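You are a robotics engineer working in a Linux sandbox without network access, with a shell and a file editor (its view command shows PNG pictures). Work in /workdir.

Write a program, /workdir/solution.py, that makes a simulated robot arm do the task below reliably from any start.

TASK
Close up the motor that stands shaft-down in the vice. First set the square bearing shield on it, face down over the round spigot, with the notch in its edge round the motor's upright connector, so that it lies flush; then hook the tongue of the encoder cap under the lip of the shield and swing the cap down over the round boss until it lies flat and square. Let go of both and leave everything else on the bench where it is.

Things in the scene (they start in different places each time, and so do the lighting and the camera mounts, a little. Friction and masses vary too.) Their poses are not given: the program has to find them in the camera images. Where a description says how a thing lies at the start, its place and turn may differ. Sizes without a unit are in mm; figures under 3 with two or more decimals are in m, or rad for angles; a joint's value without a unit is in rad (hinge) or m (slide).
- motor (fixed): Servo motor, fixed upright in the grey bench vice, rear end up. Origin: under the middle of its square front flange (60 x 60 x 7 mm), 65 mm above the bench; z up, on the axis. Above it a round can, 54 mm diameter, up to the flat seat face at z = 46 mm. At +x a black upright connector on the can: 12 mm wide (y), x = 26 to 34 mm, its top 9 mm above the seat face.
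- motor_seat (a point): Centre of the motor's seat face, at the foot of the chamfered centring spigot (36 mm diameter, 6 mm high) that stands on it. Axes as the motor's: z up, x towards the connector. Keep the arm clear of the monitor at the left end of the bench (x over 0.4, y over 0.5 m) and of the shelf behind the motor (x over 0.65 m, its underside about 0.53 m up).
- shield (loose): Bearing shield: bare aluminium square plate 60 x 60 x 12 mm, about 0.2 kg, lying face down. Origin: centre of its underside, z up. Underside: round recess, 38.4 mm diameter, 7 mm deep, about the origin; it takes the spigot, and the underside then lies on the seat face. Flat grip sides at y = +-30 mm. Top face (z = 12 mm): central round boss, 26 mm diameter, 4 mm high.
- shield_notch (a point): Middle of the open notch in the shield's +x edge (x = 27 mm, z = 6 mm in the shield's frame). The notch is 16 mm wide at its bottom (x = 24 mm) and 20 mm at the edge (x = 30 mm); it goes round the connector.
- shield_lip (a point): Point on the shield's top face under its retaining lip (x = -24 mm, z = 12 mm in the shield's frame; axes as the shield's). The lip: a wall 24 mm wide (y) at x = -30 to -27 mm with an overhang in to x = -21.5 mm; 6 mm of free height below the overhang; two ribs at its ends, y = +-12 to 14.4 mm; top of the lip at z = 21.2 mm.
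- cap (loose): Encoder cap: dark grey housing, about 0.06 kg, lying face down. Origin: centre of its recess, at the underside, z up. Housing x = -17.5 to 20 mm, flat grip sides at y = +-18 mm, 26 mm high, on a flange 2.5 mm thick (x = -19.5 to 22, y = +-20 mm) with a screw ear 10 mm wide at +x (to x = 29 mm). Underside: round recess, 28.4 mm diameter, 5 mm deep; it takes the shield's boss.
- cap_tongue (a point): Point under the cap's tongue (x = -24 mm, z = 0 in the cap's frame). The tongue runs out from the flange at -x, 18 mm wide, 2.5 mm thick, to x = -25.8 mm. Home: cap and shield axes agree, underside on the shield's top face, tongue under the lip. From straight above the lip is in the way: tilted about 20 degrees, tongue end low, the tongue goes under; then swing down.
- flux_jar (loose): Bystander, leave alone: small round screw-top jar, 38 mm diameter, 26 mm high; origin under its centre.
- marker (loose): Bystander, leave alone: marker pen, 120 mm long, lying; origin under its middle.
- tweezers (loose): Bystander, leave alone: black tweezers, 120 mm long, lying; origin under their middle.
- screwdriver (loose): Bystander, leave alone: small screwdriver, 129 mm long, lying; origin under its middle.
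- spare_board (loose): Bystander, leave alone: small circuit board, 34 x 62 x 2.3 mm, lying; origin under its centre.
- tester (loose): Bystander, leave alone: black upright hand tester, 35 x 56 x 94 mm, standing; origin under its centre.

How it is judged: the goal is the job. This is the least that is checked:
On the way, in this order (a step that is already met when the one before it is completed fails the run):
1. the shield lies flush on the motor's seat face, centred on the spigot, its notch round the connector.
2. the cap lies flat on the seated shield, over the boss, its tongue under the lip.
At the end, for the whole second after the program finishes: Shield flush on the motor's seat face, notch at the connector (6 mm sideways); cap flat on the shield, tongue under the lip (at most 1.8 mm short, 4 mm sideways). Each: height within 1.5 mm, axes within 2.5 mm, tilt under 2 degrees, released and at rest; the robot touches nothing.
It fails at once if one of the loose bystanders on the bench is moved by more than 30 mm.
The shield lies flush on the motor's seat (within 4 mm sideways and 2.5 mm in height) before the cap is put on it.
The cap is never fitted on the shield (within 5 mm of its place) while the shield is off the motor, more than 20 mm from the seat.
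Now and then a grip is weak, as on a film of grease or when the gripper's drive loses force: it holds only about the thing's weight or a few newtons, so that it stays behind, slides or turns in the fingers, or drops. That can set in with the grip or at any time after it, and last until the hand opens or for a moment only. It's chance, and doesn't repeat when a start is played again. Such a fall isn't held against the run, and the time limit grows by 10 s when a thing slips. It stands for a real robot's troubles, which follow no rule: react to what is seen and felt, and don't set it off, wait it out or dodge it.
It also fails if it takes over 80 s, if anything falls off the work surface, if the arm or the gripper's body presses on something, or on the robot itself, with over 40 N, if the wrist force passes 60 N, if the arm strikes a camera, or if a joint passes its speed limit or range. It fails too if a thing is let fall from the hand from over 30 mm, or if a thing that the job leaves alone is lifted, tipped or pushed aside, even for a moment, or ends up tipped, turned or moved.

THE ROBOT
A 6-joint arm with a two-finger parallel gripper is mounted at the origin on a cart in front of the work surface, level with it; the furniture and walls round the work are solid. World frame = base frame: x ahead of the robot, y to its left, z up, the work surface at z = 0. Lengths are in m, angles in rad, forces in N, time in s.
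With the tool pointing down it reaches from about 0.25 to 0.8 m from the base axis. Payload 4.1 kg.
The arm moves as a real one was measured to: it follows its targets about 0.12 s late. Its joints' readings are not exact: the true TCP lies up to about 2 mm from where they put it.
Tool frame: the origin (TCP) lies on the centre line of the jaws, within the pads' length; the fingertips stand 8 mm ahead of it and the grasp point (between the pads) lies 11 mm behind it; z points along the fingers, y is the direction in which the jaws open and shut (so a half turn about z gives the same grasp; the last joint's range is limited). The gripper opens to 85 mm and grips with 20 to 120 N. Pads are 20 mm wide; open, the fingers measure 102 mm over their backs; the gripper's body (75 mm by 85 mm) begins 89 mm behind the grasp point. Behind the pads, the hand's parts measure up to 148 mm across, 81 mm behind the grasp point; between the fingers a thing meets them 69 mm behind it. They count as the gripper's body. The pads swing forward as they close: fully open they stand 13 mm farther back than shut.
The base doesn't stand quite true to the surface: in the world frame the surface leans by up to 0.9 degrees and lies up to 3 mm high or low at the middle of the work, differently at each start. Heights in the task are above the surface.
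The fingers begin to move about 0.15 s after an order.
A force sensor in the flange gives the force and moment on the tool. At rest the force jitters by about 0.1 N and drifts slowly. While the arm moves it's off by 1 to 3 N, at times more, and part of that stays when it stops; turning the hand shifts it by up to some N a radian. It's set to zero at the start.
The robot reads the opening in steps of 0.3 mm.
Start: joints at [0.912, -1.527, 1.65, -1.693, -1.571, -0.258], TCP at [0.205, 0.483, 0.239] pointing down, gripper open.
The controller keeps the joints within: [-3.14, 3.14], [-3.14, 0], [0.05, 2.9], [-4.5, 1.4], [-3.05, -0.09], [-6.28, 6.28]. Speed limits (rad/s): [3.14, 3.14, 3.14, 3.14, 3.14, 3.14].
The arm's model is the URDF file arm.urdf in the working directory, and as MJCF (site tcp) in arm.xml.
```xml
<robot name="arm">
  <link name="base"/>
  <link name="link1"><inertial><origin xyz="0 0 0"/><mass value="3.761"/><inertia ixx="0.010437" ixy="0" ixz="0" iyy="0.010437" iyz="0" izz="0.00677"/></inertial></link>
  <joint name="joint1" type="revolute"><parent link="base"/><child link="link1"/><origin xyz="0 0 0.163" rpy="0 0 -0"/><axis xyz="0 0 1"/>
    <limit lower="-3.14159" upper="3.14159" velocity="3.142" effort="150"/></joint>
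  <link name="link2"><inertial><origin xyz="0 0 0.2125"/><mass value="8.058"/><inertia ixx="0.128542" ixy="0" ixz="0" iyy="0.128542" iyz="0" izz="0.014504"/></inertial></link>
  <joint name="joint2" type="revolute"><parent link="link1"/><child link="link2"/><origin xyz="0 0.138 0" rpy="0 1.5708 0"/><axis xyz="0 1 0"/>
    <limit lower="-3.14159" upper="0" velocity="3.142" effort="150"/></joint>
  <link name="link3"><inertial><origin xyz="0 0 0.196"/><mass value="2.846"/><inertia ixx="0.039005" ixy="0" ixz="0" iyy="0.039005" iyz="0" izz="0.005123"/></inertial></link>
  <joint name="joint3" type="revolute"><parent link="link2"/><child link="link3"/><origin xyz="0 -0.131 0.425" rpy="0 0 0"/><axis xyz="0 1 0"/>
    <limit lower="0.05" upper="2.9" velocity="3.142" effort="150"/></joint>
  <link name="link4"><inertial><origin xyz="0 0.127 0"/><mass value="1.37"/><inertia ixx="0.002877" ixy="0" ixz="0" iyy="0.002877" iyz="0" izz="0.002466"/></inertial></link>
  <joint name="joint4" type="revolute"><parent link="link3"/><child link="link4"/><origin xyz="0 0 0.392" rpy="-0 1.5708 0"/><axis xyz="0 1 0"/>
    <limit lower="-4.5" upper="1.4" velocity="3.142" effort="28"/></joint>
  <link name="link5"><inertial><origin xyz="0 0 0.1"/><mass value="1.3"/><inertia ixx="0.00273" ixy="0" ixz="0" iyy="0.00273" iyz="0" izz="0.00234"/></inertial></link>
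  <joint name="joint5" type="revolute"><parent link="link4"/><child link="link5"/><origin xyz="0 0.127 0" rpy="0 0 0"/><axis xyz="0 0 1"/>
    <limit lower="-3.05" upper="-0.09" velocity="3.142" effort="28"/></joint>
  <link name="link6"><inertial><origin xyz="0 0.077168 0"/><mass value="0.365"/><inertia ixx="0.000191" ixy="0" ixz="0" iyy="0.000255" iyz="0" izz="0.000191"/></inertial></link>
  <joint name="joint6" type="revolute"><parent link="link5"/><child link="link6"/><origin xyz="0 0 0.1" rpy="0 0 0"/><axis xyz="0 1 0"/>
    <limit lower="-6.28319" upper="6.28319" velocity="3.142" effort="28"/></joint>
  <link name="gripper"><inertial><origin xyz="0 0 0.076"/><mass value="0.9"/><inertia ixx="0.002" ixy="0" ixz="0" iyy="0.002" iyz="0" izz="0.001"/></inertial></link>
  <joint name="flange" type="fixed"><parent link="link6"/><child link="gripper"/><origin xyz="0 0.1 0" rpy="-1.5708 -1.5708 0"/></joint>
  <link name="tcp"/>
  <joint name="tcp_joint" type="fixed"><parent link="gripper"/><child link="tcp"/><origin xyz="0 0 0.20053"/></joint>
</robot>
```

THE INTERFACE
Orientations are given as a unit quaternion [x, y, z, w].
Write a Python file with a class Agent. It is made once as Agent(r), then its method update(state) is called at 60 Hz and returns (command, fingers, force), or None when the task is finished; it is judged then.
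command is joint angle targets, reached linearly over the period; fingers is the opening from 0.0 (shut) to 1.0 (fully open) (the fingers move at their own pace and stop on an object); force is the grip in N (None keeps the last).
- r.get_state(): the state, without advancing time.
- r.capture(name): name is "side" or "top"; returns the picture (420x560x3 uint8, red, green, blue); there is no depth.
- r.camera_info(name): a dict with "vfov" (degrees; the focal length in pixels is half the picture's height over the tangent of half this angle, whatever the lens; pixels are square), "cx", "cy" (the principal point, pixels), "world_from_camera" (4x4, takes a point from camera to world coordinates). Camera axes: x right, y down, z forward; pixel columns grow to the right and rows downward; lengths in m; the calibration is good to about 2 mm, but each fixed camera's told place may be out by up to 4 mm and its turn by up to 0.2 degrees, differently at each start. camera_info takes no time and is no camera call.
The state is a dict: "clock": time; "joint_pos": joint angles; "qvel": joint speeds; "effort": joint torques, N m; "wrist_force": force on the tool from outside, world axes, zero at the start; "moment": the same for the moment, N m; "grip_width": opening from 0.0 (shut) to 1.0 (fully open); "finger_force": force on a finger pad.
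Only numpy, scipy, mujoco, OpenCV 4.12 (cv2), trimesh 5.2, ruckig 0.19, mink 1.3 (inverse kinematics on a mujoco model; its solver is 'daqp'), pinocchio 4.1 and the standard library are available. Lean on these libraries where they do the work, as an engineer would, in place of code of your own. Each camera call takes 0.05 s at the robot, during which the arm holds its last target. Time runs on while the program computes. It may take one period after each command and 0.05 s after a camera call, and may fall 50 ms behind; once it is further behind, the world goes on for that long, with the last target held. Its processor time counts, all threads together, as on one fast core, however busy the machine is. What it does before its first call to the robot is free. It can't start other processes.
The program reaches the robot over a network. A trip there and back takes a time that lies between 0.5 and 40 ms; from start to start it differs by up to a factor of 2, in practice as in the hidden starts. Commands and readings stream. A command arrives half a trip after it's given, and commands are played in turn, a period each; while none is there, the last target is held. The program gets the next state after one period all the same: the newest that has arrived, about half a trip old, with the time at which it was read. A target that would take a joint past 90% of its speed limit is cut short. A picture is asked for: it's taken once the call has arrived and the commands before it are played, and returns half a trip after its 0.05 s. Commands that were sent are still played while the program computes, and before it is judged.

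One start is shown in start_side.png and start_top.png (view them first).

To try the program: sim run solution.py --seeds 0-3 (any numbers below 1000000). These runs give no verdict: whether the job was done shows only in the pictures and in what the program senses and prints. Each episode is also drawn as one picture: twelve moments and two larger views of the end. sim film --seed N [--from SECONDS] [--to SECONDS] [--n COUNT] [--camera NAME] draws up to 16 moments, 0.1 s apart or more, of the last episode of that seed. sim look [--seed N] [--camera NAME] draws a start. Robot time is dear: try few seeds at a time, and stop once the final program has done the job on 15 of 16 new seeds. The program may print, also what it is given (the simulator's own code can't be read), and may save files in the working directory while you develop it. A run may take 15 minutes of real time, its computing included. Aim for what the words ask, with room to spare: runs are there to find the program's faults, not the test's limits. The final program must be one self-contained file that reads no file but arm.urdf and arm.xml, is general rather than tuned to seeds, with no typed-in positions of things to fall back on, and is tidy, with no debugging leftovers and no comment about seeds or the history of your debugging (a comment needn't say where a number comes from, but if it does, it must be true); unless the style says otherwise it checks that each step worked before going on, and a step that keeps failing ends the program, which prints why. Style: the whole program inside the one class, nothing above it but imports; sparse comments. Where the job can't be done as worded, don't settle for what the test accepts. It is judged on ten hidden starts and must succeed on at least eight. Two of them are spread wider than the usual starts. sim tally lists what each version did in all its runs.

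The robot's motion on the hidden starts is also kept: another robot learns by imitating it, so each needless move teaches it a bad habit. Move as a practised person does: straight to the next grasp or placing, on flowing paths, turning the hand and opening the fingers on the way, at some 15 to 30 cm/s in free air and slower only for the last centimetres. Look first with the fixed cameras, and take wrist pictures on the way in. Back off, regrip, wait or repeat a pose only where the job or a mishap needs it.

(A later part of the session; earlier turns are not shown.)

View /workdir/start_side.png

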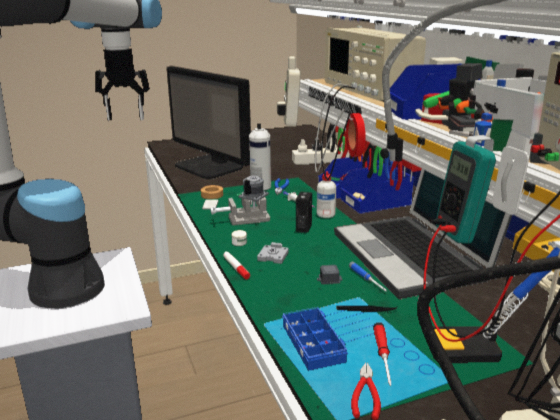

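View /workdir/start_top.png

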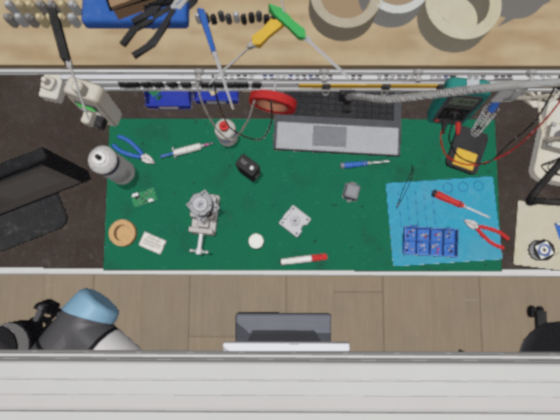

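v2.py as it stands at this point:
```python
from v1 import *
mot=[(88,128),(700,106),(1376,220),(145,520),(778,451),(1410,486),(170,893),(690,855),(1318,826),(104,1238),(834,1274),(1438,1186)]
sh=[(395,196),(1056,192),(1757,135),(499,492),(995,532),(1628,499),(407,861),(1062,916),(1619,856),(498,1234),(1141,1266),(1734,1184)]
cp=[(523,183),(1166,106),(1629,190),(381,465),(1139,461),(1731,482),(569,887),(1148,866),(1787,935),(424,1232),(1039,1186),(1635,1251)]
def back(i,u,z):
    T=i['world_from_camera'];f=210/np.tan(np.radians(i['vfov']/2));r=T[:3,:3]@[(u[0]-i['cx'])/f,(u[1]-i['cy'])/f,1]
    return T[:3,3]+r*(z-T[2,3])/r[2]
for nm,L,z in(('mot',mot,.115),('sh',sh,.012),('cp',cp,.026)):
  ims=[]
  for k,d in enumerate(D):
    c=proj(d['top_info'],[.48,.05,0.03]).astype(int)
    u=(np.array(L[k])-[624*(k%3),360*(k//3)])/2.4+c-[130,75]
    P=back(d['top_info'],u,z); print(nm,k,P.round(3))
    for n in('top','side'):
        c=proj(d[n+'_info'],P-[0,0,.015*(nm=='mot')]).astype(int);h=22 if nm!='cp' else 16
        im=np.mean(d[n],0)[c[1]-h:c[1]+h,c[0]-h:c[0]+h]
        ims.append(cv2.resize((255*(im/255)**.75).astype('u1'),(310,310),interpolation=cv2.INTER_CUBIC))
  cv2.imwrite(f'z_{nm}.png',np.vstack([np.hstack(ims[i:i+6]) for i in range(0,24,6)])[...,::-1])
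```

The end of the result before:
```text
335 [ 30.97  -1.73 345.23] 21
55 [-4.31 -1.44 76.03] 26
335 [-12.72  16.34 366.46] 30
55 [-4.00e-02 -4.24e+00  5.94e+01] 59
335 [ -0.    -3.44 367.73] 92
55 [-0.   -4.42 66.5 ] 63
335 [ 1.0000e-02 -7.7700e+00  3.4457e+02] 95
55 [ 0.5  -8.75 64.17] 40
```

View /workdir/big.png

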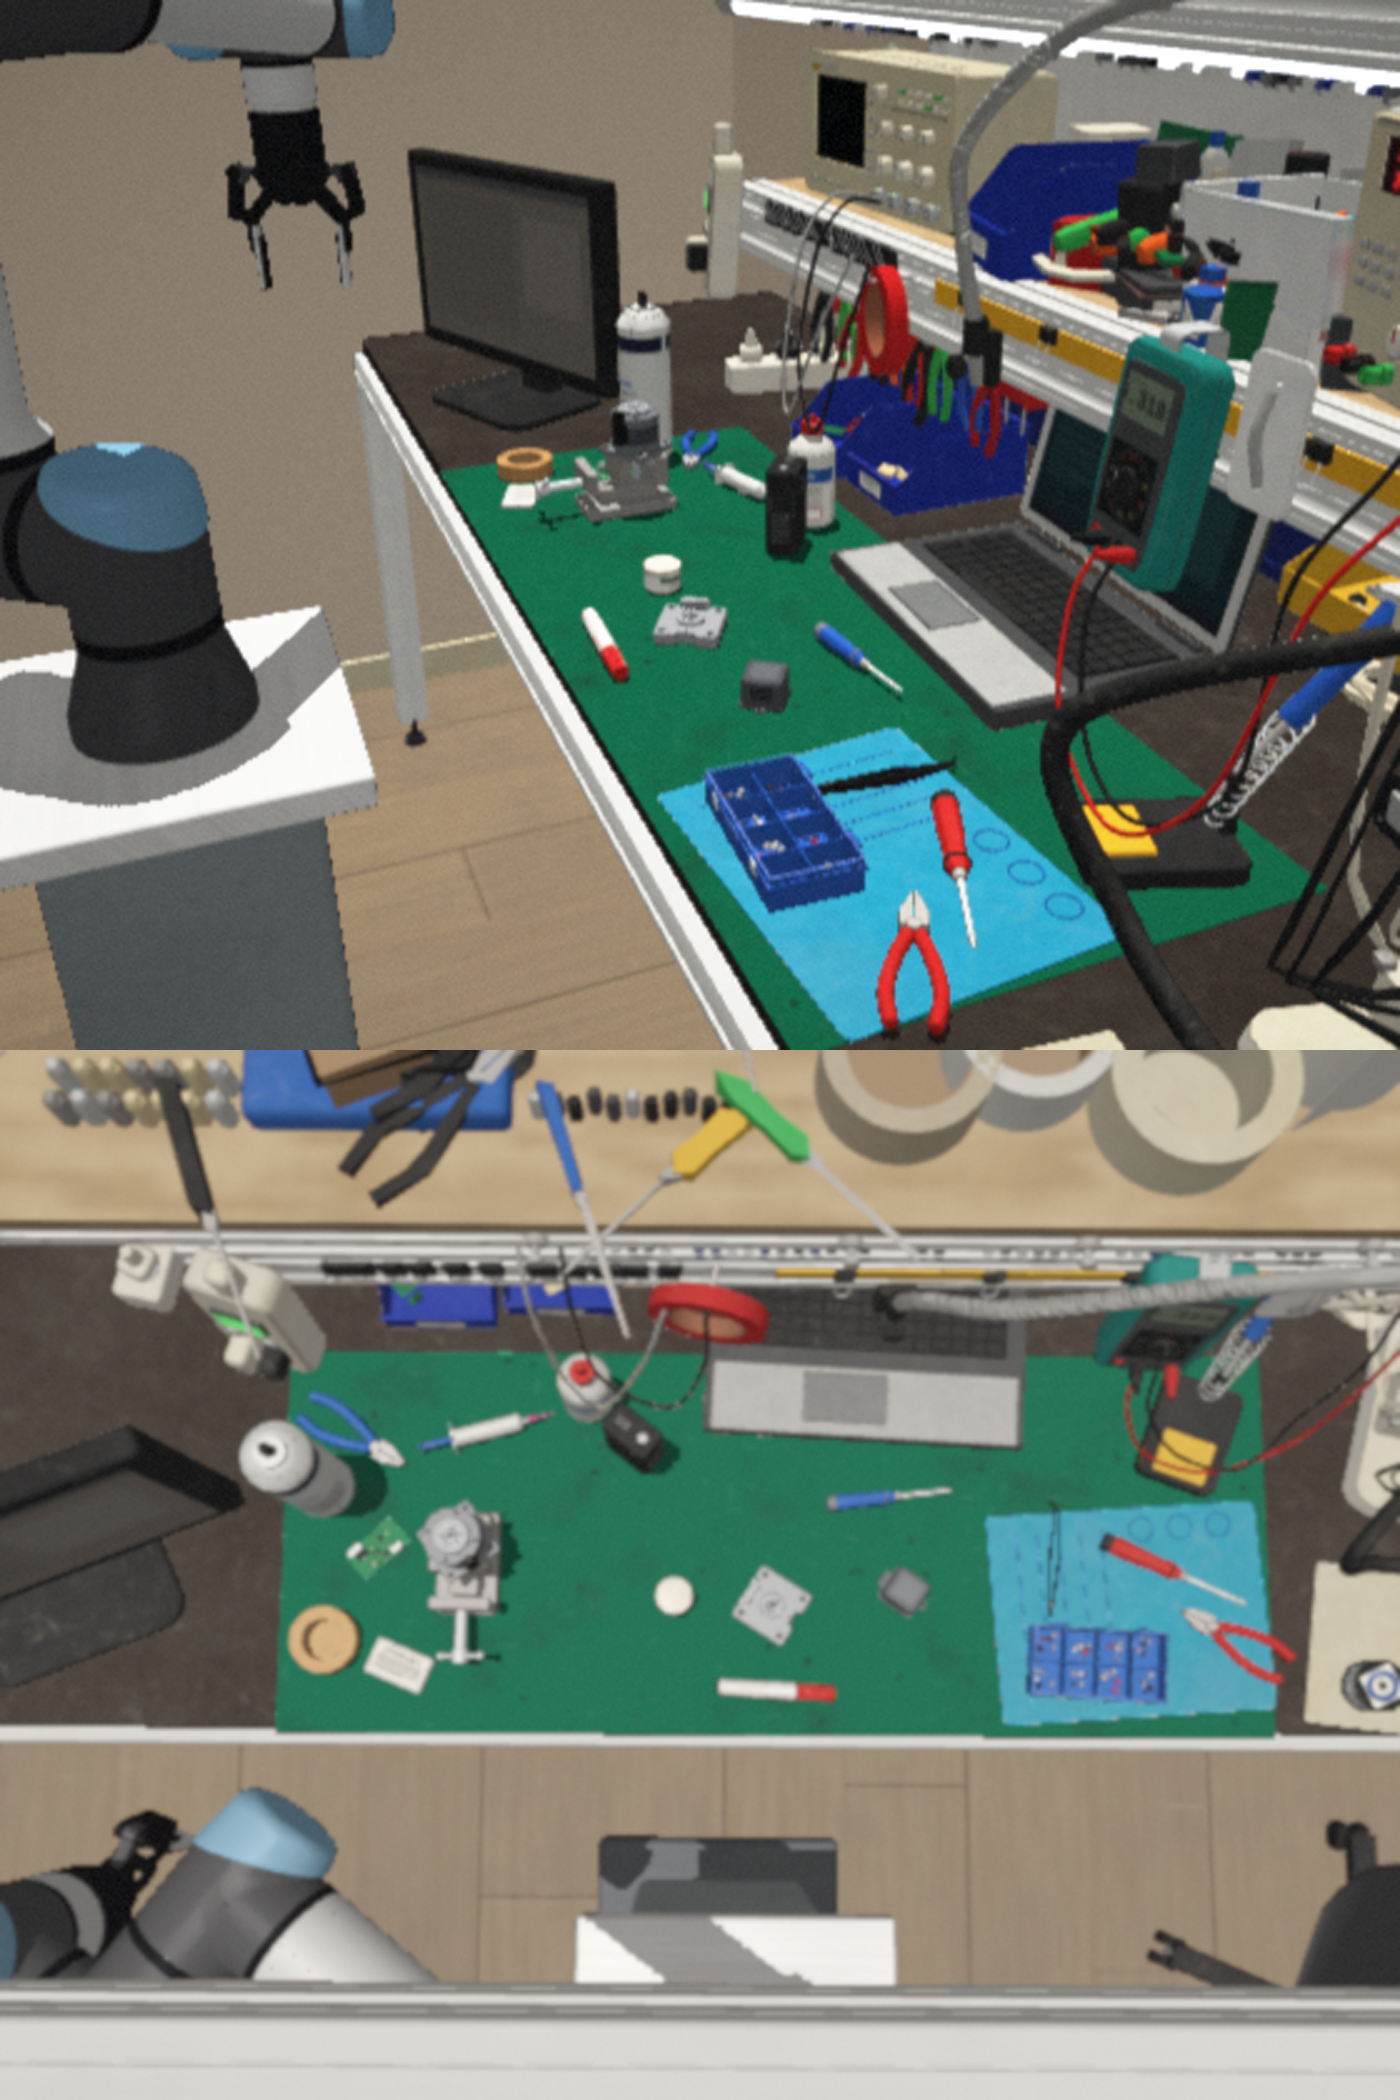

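```bash
cd /workdir; cat > vis.py <<'E'
import cv2
import numpy as np
from scipy.spatial.transform import Rotation


class Vis:
    # ---------------------------------------------------------------- vision

    @staticmethod
    def pose(p, yaw=0.0, pitch=0.0):
        c, s, cp, sp = np.cos(yaw), np.sin(yaw), np.cos(pitch), np.sin(pitch)
        return np.array([[c * cp, -s, c * sp, p[0]], [s * cp, c, s * sp, p[1]],
                         [-sp, 0, cp, p[2]], [0, 0, 0, 1.0]])

    def build_models(self):
        def box(x0, x1, y):
            return np.array([[x0, -y], [x1, -y], [x1, y], [x0, y]], float)

        def disc(r, x=0.0, y=0.0, n=20):
            a = np.arange(n) * 2 * np.pi / n
            return np.c_[np.cos(a), np.sin(a)] * r * (1 + 3.3 / n ** 2) + [x, y]

        # Prisms in mm: outline, bottom, top, shade of the walls, shade of the top.
        plate = np.array([[-30, -30], [30, -30], [30, -10], [24, -8], [24, 8], [30, 10], [30, 30], [-30, 30]])
        shield = [(plate, 0, 12, 0, 1), (disc(13), 12, 16, 0, 1), (box(-30, -27, 14.4), 12, 18, 0, 1),
                  (disc(4, n=8), 16, 16, 0, 2), (box(-30, -21.5, 14.4), 18, 21.2, 0, 1)]
        shield += [(disc(2, x, y, 6), 12, 12, 0, 2) for x in (-22, 22) for y in (-22, 22)]
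        flange = np.array([[-19.5, -20], [22, -20], [22, -5], [27, -5], [29, -2], [29, 2], [27, 5], [22, 5], [22, 20],
                           [-19.5, 20], [-19.5, 9], [-25.8, 9], [-25.8, -9], [-19.5, -9]])
        cap = [(flange, 0, 2.5, 0, 1), (box(-17.5, 20, 18), 2.5, 26, 0, 2)]
        plug = box(26, 34, 6)
        motor = [(box(-30, 30, 30), -46, -39, 0, 1), (disc(27), -39, -11, 2, 1), (plug, -39, -11, 3, 3),
                 (disc(27), -11, 0, 0, 1), (plug, -11, 0, 3, 3), (disc(17.5), 0, 6, 0, 4), (plug, 0, 9, 3, 5),
                 (disc(8, n=10), 6, 6, 0, 6)]
        self.models = {}
        for name, prisms in (('shield', shield), ('cap', cap), ('motor', motor)):
            verts, faces, rows = [], [], []
            for outline, z0, z1, wall, top in prisms:
                n, k = len(outline), len(verts)
                verts += [(*p, z) for z in (z0, z1) for p in outline]
                for i in range(n if z1 > z0 else 0):
                    j = (i + 1) % n
                    d = (outline[j] - outline[i]) / np.linalg.norm(outline[j] - outline[i])
                    faces.append(np.array([i, j, j + n, i + n]) + k)
                    rows.append((d[1], -d[0], 0, z0, wall))
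                faces.append(np.arange(n) + k + n)
                rows.append((0, 0, 1, z1 - 0.1 * (z1 > z0), top))
            verts, rows = np.array(verts) / 1000, np.array(rows)
            shade = rows[:, 4].astype(int)
            basis = np.c_[np.eye(shade.max() + 1)[shade], rows[:, :2] * (shade == 0)[:, None]]
            self.models[name] = dict(verts=verts, faces=faces, normals=rows[:, :3], layer=rows[:, 3],
                                     centres=np.array([verts[f].mean(0) for f in faces]),
                                     basis=np.vstack([np.zeros(basis.shape[1]), basis]).astype(np.float32))

    def project(self, cam, points):
        T, focal, centre = self.cameras[cam]
        p = (points - T[:3, 3]) @ T[:3, :3]
        return p[..., :2] / p[..., 2:] * focal + centre

    def unproject(self, cam, pixel, z):
        T, focal, centre = self.cameras[cam]
        ray = T[:3, :3] @ np.append((pixel - centre) / focal, 1)
        return T[:3, 3] + ray * (z - T[2, 3]) / ray[2]

    def draw(self, name, cam, T, corner, size, shift=(0, 0)):
        """Face numbers of a part in a picture window, four samples to the pixel each way."""
        m = self.models[name]
        uv = self.project(cam, m['verts'] @ T[:3, :3].T + T[:3, 3]) + shift - corner
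        uv = np.rint((uv * 4 + 1.5) * 16).astype(np.int32)
        sight = (self.cameras[cam][0][:3, 3] - T[:3, 3]) @ T[:3, :3] - m['centres']
        facing = (sight * m['normals']).sum(1) > 0
        labels = np.zeros((size * 4, size * 4), np.uint8)
        for i in np.lexsort((-np.linalg.norm(sight, axis=1), m['layer'])):
            if facing[i]:
                cv2.fillPoly(labels, [uv[m['faces'][i]]], int(i) + 1, shift=4)
        return labels

    @staticmethod
    def soften(labels, values):
        table = np.zeros(256, np.float32)
        table[:len(values)] = values
        small = cv2.resize(cv2.LUT(labels, table), None, fx=0.25, fy=0.25, interpolation=cv2.INTER_AREA)
        return cv2.GaussianBlur(small, (5, 5), 0.7)

    def fit(self, name, cam, image, p, yaw, turn=True, steps=6):
        """Slide and turn a drawing of the part until it matches the picture."""
        m = self.models[name]
        T = self.pose(p, yaw)
        uv = self.project(cam, m['verts'] @ T[:3, :3].T + p)
        size = int(np.ptp(uv, axis=0).max()) + 14
        corner = np.rint((uv.min(0) + uv.max(0) - size) / 2)
        patch = cv2.getRectSubPix(image, (size, size), tuple(corner + (size - 1) / 2))
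        solid = np.r_[0, np.ones(len(m['faces']))]
        shift, weight = np.zeros(2), np.ones((size, size), np.float32)
        for _ in range(steps):
            labels = self.draw(name, cam, self.pose(p, yaw), corner, size, shift)
            cover = self.soften(labels, solid)
            outside = (cover < 0.02).astype(np.float32)
            back = cv2.GaussianBlur(patch * outside, (0, 0), 1.3) / (cv2.GaussianBlur(outside, (0, 0), 1.3) + 1e-6)
            near = cv2.dilate(cover, np.ones((3, 3), np.uint8)) > 0.1
            A = np.stack([self.soften(labels, b)[near] for b in m['basis'].T], 1)
            want, w = (patch - (1 - cover) * back)[near], weight[near]
            shades = np.linalg.solve((A.T * w) @ A + 1e-2 * np.eye(A.shape[1]), (A.T * w) @ want)
            values = m['basis'] @ shades

            def drawing(dx=0.0, dy=0.0, turn=0.0):
                moved = self.draw(name, cam, self.pose(p, yaw + turn), corner, size, shift + (dx, dy))
                return (self.soften(moved, values) - self.soften(moved, solid) * back)[near]

            error = want - A @ shades
            J = [(drawing(dx=.25) - drawing(dx=-.25)) / .5, (drawing(dy=.25) - drawing(dy=-.25)) / .5]
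            if turn:
                J.append((drawing(turn=.04) - drawing(turn=-.04)) / .08)
            J = np.stack(J, 1)
            weight[near] = w = 1 / (1 + (error / (2.5 * error.std() + 1e-3)) ** 2)
            step = np.linalg.solve((J.T * w) @ J + np.eye(J.shape[1]), (J.T * w) @ error)
            shift += np.clip(1.2 * step[:2], -1.5, 1.5)
            yaw += np.clip(1.2 * step[2], -0.2, 0.2) if turn else 0
            if np.abs(step[:2]).max() < 0.04 and (not turn or abs(step[2]) < 0.004):
                break
        self.dbg=(patch,self.soften(labels,values)+(1-cover)*back)
        return dict(pixel=self.project(cam, p) + shift, yaw=yaw, shades=shades,
                    misfit=error.std() / (patch[near].std() + 1e-3))
E
cat > t1.py <<'E'
from vis import *
import io,contextlib,time
with contextlib.redirect_stdout(io.StringIO()):
    from v2 import D,mot,sh,cp,back,proj
V=Vis();V.build_models()
np.set_printoptions(precision=2,suppress=True,linewidth=200)
for nm,L,z,z0 in(('motor',mot,.117,.111),('shield',sh,.014,0),('cap',cp,.026,0)):
  ims=[]
  for k,d in enumerate(D):
    V.cameras={n:(d[n+'_info']['world_from_camera'],210/np.tan(np.radians(d[n+'_info']['vfov']/2)),np.array([d[n+'_info']['cx'],d[n+'_info']['cy']])) for n in('top','side')}
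    c=proj(d['top_info'],[.48,.05,0.03]).astype(int)
    P=back(d['top_info'],(np.array(L[k])-[624*(k%3),360*(k//3)])/2.4+c-[130,75]-.3,z);P[2]=z0
    I={n:(d[n][0][...,0]-.2*d[n][0][...,1]).astype('f4') for n in V.cameras}
    t=time.time()
    R=[V.fit(nm,'top',I['top'],P,y,steps=5) for y in np.arange(12)*np.pi/6]
    r=min(R,key=lambda r:r['misfit']);ms=sorted(x['misfit'] for x in R if np.cos(x['yaw']-r['yaw'])<.9)
    P=V.unproject('top',r['pixel'],z0);t=time.time()
    r=V.fit(nm,'top',I['top'],P,r['yaw']);t=time.time()-t;a=V.dbg;P=V.unproject('top',r['pixel'],z0)
    s=V.fit(nm,'side',I['side'],P,r['yaw'],turn=False,steps=8);s=V.fit(nm,'side',I['side'],V.unproject('side',s['pixel'],z0),r['yaw'],steps=8)
    print(nm,k,P*1000,'yaw %.1f %.1f mis %.2f (%.2f) %.2f'%(np.degrees(r['yaw']),np.degrees(s['yaw']),r['misfit'],ms[0],s['misfit']),s['pixel']-V.project('side',P),'%.3f'%t,r['shades'].round())
    ims+=[cv2.resize(x,(150,150),interpolation=cv2.INTER_NEAREST) for x in a+V.dbg]
  cv2.imwrite(f'f_{nm}.png',np.clip(1.3*np.vstack([np.hstack(ims[i:i+12]) for i in range(0,48,12)]),0,255))
cv2.imwrite('f.png',np.vstack([cv2.imread(f'f_{n}.png') for n in('motor','shield','cap')]))
E
python t1.py
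```

View /workdir/f.png

```text
motor 0 [524.38 277.21 111.  ] yaw 214.6 215.7 mis 0.33 (0.35) 0.34 [-1.97 -0.67] 0.002 [ 77. 126.  33.  30. 157.  82. 142.  44. -44.]
motor 1 [551.84 284.58 111.  ] yaw 43.3 46.8 mis 0.33 (0.40) 0.49 [2.32 1.32] 0.008 [220. 112.  34.  95. 142.  10. 119. 174. -38.]
motor 2 [433.76 236.66 111.  ] yaw 201.2 206.8 mis 0.33 (0.36) 0.41 [0.18 1.97] 0.002 [112. 141.  53.  51. 160. 101. 137.  53. -18.]
motor 3 [497.96 218.49 111.  ] yaw 181.1 182.8 mis 0.41 (0.42) 0.38 [-2.4  -1.16] 0.002 [-90. 113.  19.  35. 148.  87. 128. 177. 144.]
motor 4 [568.01 211.13 111.  ] yaw 185.8 186.2 mis 0.25 (0.33) 0.36 [-0.93 -1.37] 0.002 [160. 140.  63.  20. 164.  75. 140. -69.   0.]
motor 5 [533.93 198.02 111.  ] yaw 184.4 184.5 mis 0.29 (0.34) 0.44 [ 0.74 -0.31] 0.002 [201. 140.  29.  31. 165.  78. 149. -67. -50.]
motor 6 [475.92 193.78 111.  ] yaw 200.4 200.5 mis 0.34 (0.34) 0.32 [ 0.43 -1.7 ] 0.004 [ 78. 128.  39.  30. 152.  79. 133. -26. 125.]
motor 7 [522.17 293.46 111.  ] yaw 215.2 215.6 mis 0.26 (0.28) 0.34 [-1.81 -1.16] 0.005 [170. 121.  37.  32. 145.  88. 120. -73. -13.]
motor 8 [553.33 294.83 111.  ] yaw 217.4 217.2 mis 0.30 (0.33) 0.33 [1.44 1.39] 0.002 [131. 146.  46.  27. 171.  81. 143. -40. -53.]
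motor 9 [492.61 259.53 111.  ] yaw 58.0 57.1 mis 0.35 (0.36) 0.44 [-4.14  0.61] 0.004 [166. 132.  36. 168. 160.  16. 142. 115. -81.]
motor 10 [459.39 153.09 111.  ] yaw 179.8 182.6 mis 0.38 (0.40) 0.31 [ 1.06 -0.25] 0.005 [126. 107.  39.  20. 141.  60. 132. -19. -30.]
motor 11 [553.09 173.08 111.  ] yaw 33.6 36.7 mis 0.30 (0.31) 0.44 [-1.18 -1.63] 0.005 [139. 120.  65. 164. 145.  35. 120.  72. -29.]
shield 0 [466.57 -35.81   0.  ] yaw 237.9 238.1 mis 0.15 (0.29) 0.18 [-1.83  0.14] 0.002 [  63.  153.   97.  -18. -181.]
shield 1 [469.39 -76.34   0.  ] yaw 182.2 180.6 mis 0.15 (0.31) 0.19 [3.12 1.51] 0.002 [136. 149.  80.  13.  -6.]
shield 2 [ 529.53 -161.1     0.  ] yaw 203.0 203.2 mis 0.14 (0.28) 0.19 [-0.19  1.61] 0.002 [155. 161. 105.  28.  18.]
shield 3 [ 530.   -152.27    0.  ] yaw 196.0 196.0 mis 0.13 (0.27) 0.21 [-1.91 -0.06] 0.002 [143. 136.  73. -14.  11.]
shield 4 [492.03 -10.45   0.  ] yaw 194.3 193.6 mis 0.14 (0.28) 0.18 [-0.76 -0.29] 0.002 [ 367.  173.  107. -193.  -15.]
shield 5 [524.61 -22.49   0.  ] yaw 185.7 184.8 mis 0.14 (0.30) 0.19 [ 1.11 -0.47] 0.002 [260. 170. 100. -96.   0.]
shield 6 [526.79 -49.62   0.  ] yaw 165.0 163.6 mis 0.16 (0.30) 0.17 [ 0.01 -1.87] 0.002 [160. 157.  94. -50. -17.]
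shield 7 [463.95 -81.04   0.  ] yaw 184.3 183.7 mis 0.15 (0.29) 0.21 [-2.59  0.27] 0.002 [206. 153.  88. -40.  40.]
shield 8 [529.44 -13.45   0.  ] yaw 169.4 168.0 mis 0.18 (0.30) 0.17 [1.43 1.4 ] 0.002 [ 64. 179. 105. 107. -43.]
shield 9 [ 515.58 -150.16    0.  ] yaw 168.1 167.5 mis 0.15 (0.27) 0.20 [-4.15  0.66] 0.002 [ 275.  163.   99. -163.   67.]
shield 10 [ 482.25 -164.33    0.  ] yaw 219.2 220.0 mis 0.18 (0.33) 0.25 [ 2.27 -1.29] 0.002 [-156.  136.   80.  -35. -285.]
shield 11 [ 561.42 -139.52    0.  ] yaw 203.7 203.0 mis 0.12 (0.28) 0.21 [-1.33 -0.76] 0.002 [157. 155.  91.  45.  42.]
cap 0 [ 481.87 -170.4     0.  ] yaw 235.1 235.9 mis 0.20 (0.28) 0.25 [-1.55  1.1 ] 0.001 [ 17.  96. 104.  -0. -17.]
cap 1 [ 560.46 -196.51    0.  ] yaw 172.8 169.1 mis 0.21 (0.27) 0.26 [3.83 2.66] 0.007 [ 34.  81. 106. -26.  23.]
cap 2 [472.83 -20.03   0.  ] yaw 194.1 192.2 mis 0.20 (0.27) 0.25 [0.35 2.31] 0.002 [-10. 125. 131.  45.  53.]
cap 3 [564.48 -23.62   0.  ] yaw 241.4 241.3 mis 0.19 (0.25) 0.23 [-1.36 -0.46] 0.001 [ 28.  72.  96. -67.  -9.]
cap 4 [ 567.25 -168.72    0.  ] yaw 190.1 188.8 mis 0.20 (0.25) 0.24 [0.21 1.04] 0.006 [ -4. 114. 126.  25.   0.]
cap 5 [ 540.63 -131.96    0.  ] yaw 230.3 230.2 mis 0.22 (0.28) 0.24 [ 2.01 -0.04] 0.005 [ 45. 106. 122. -58.  13.]
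cap 6 [ 504.33 -226.07    0.  ] yaw 149.9 150.4 mis 0.19 (0.24) 0.26 [-0.37 -1.89] 0.003 [  2.  96. 112.  11.  -6.]
cap 7 [ 516.11 -174.49    0.  ] yaw 240.3 240.4 mis 0.21 (0.29) 0.25 [-1.92  1.13] 0.001 [ -8.  99. 107.  36. -28.]
cap 8 [ 439.63 -190.97    0.  ] yaw 175.4 175.5 mis 0.20 (0.26) 0.27 [1.9  1.39] 0.001 [-14. 128. 131.  -3. -32.]
cap 9 [517.97 -69.42   0.  ] yaw 173.9 173.7 mis 0.19 (0.25) 0.45 [-3.42  1.91] 0.001 [ -2. 103. 127. -16.  16.]
cap 10 [565.61 -54.49   0.  ] yaw 214.0 218.0 mis 0.19 (0.24) 0.27 [ 2.12 -0.82] 0.002 [ 40.  73.  93. -41.   5.]
cap 11 [490.58 -27.67   0.  ] yaw 169.2 169.4 mis 0.21 (0.28) 0.25 [-1.1 -1.1] 0.005 [-156.  103.  117.  185.  326.]
[ WARN:0@2.625] global loadsave.cpp:1063 imwrite_ Unsupported depth image for selected encoder is fallbacked to CV_8U.
```

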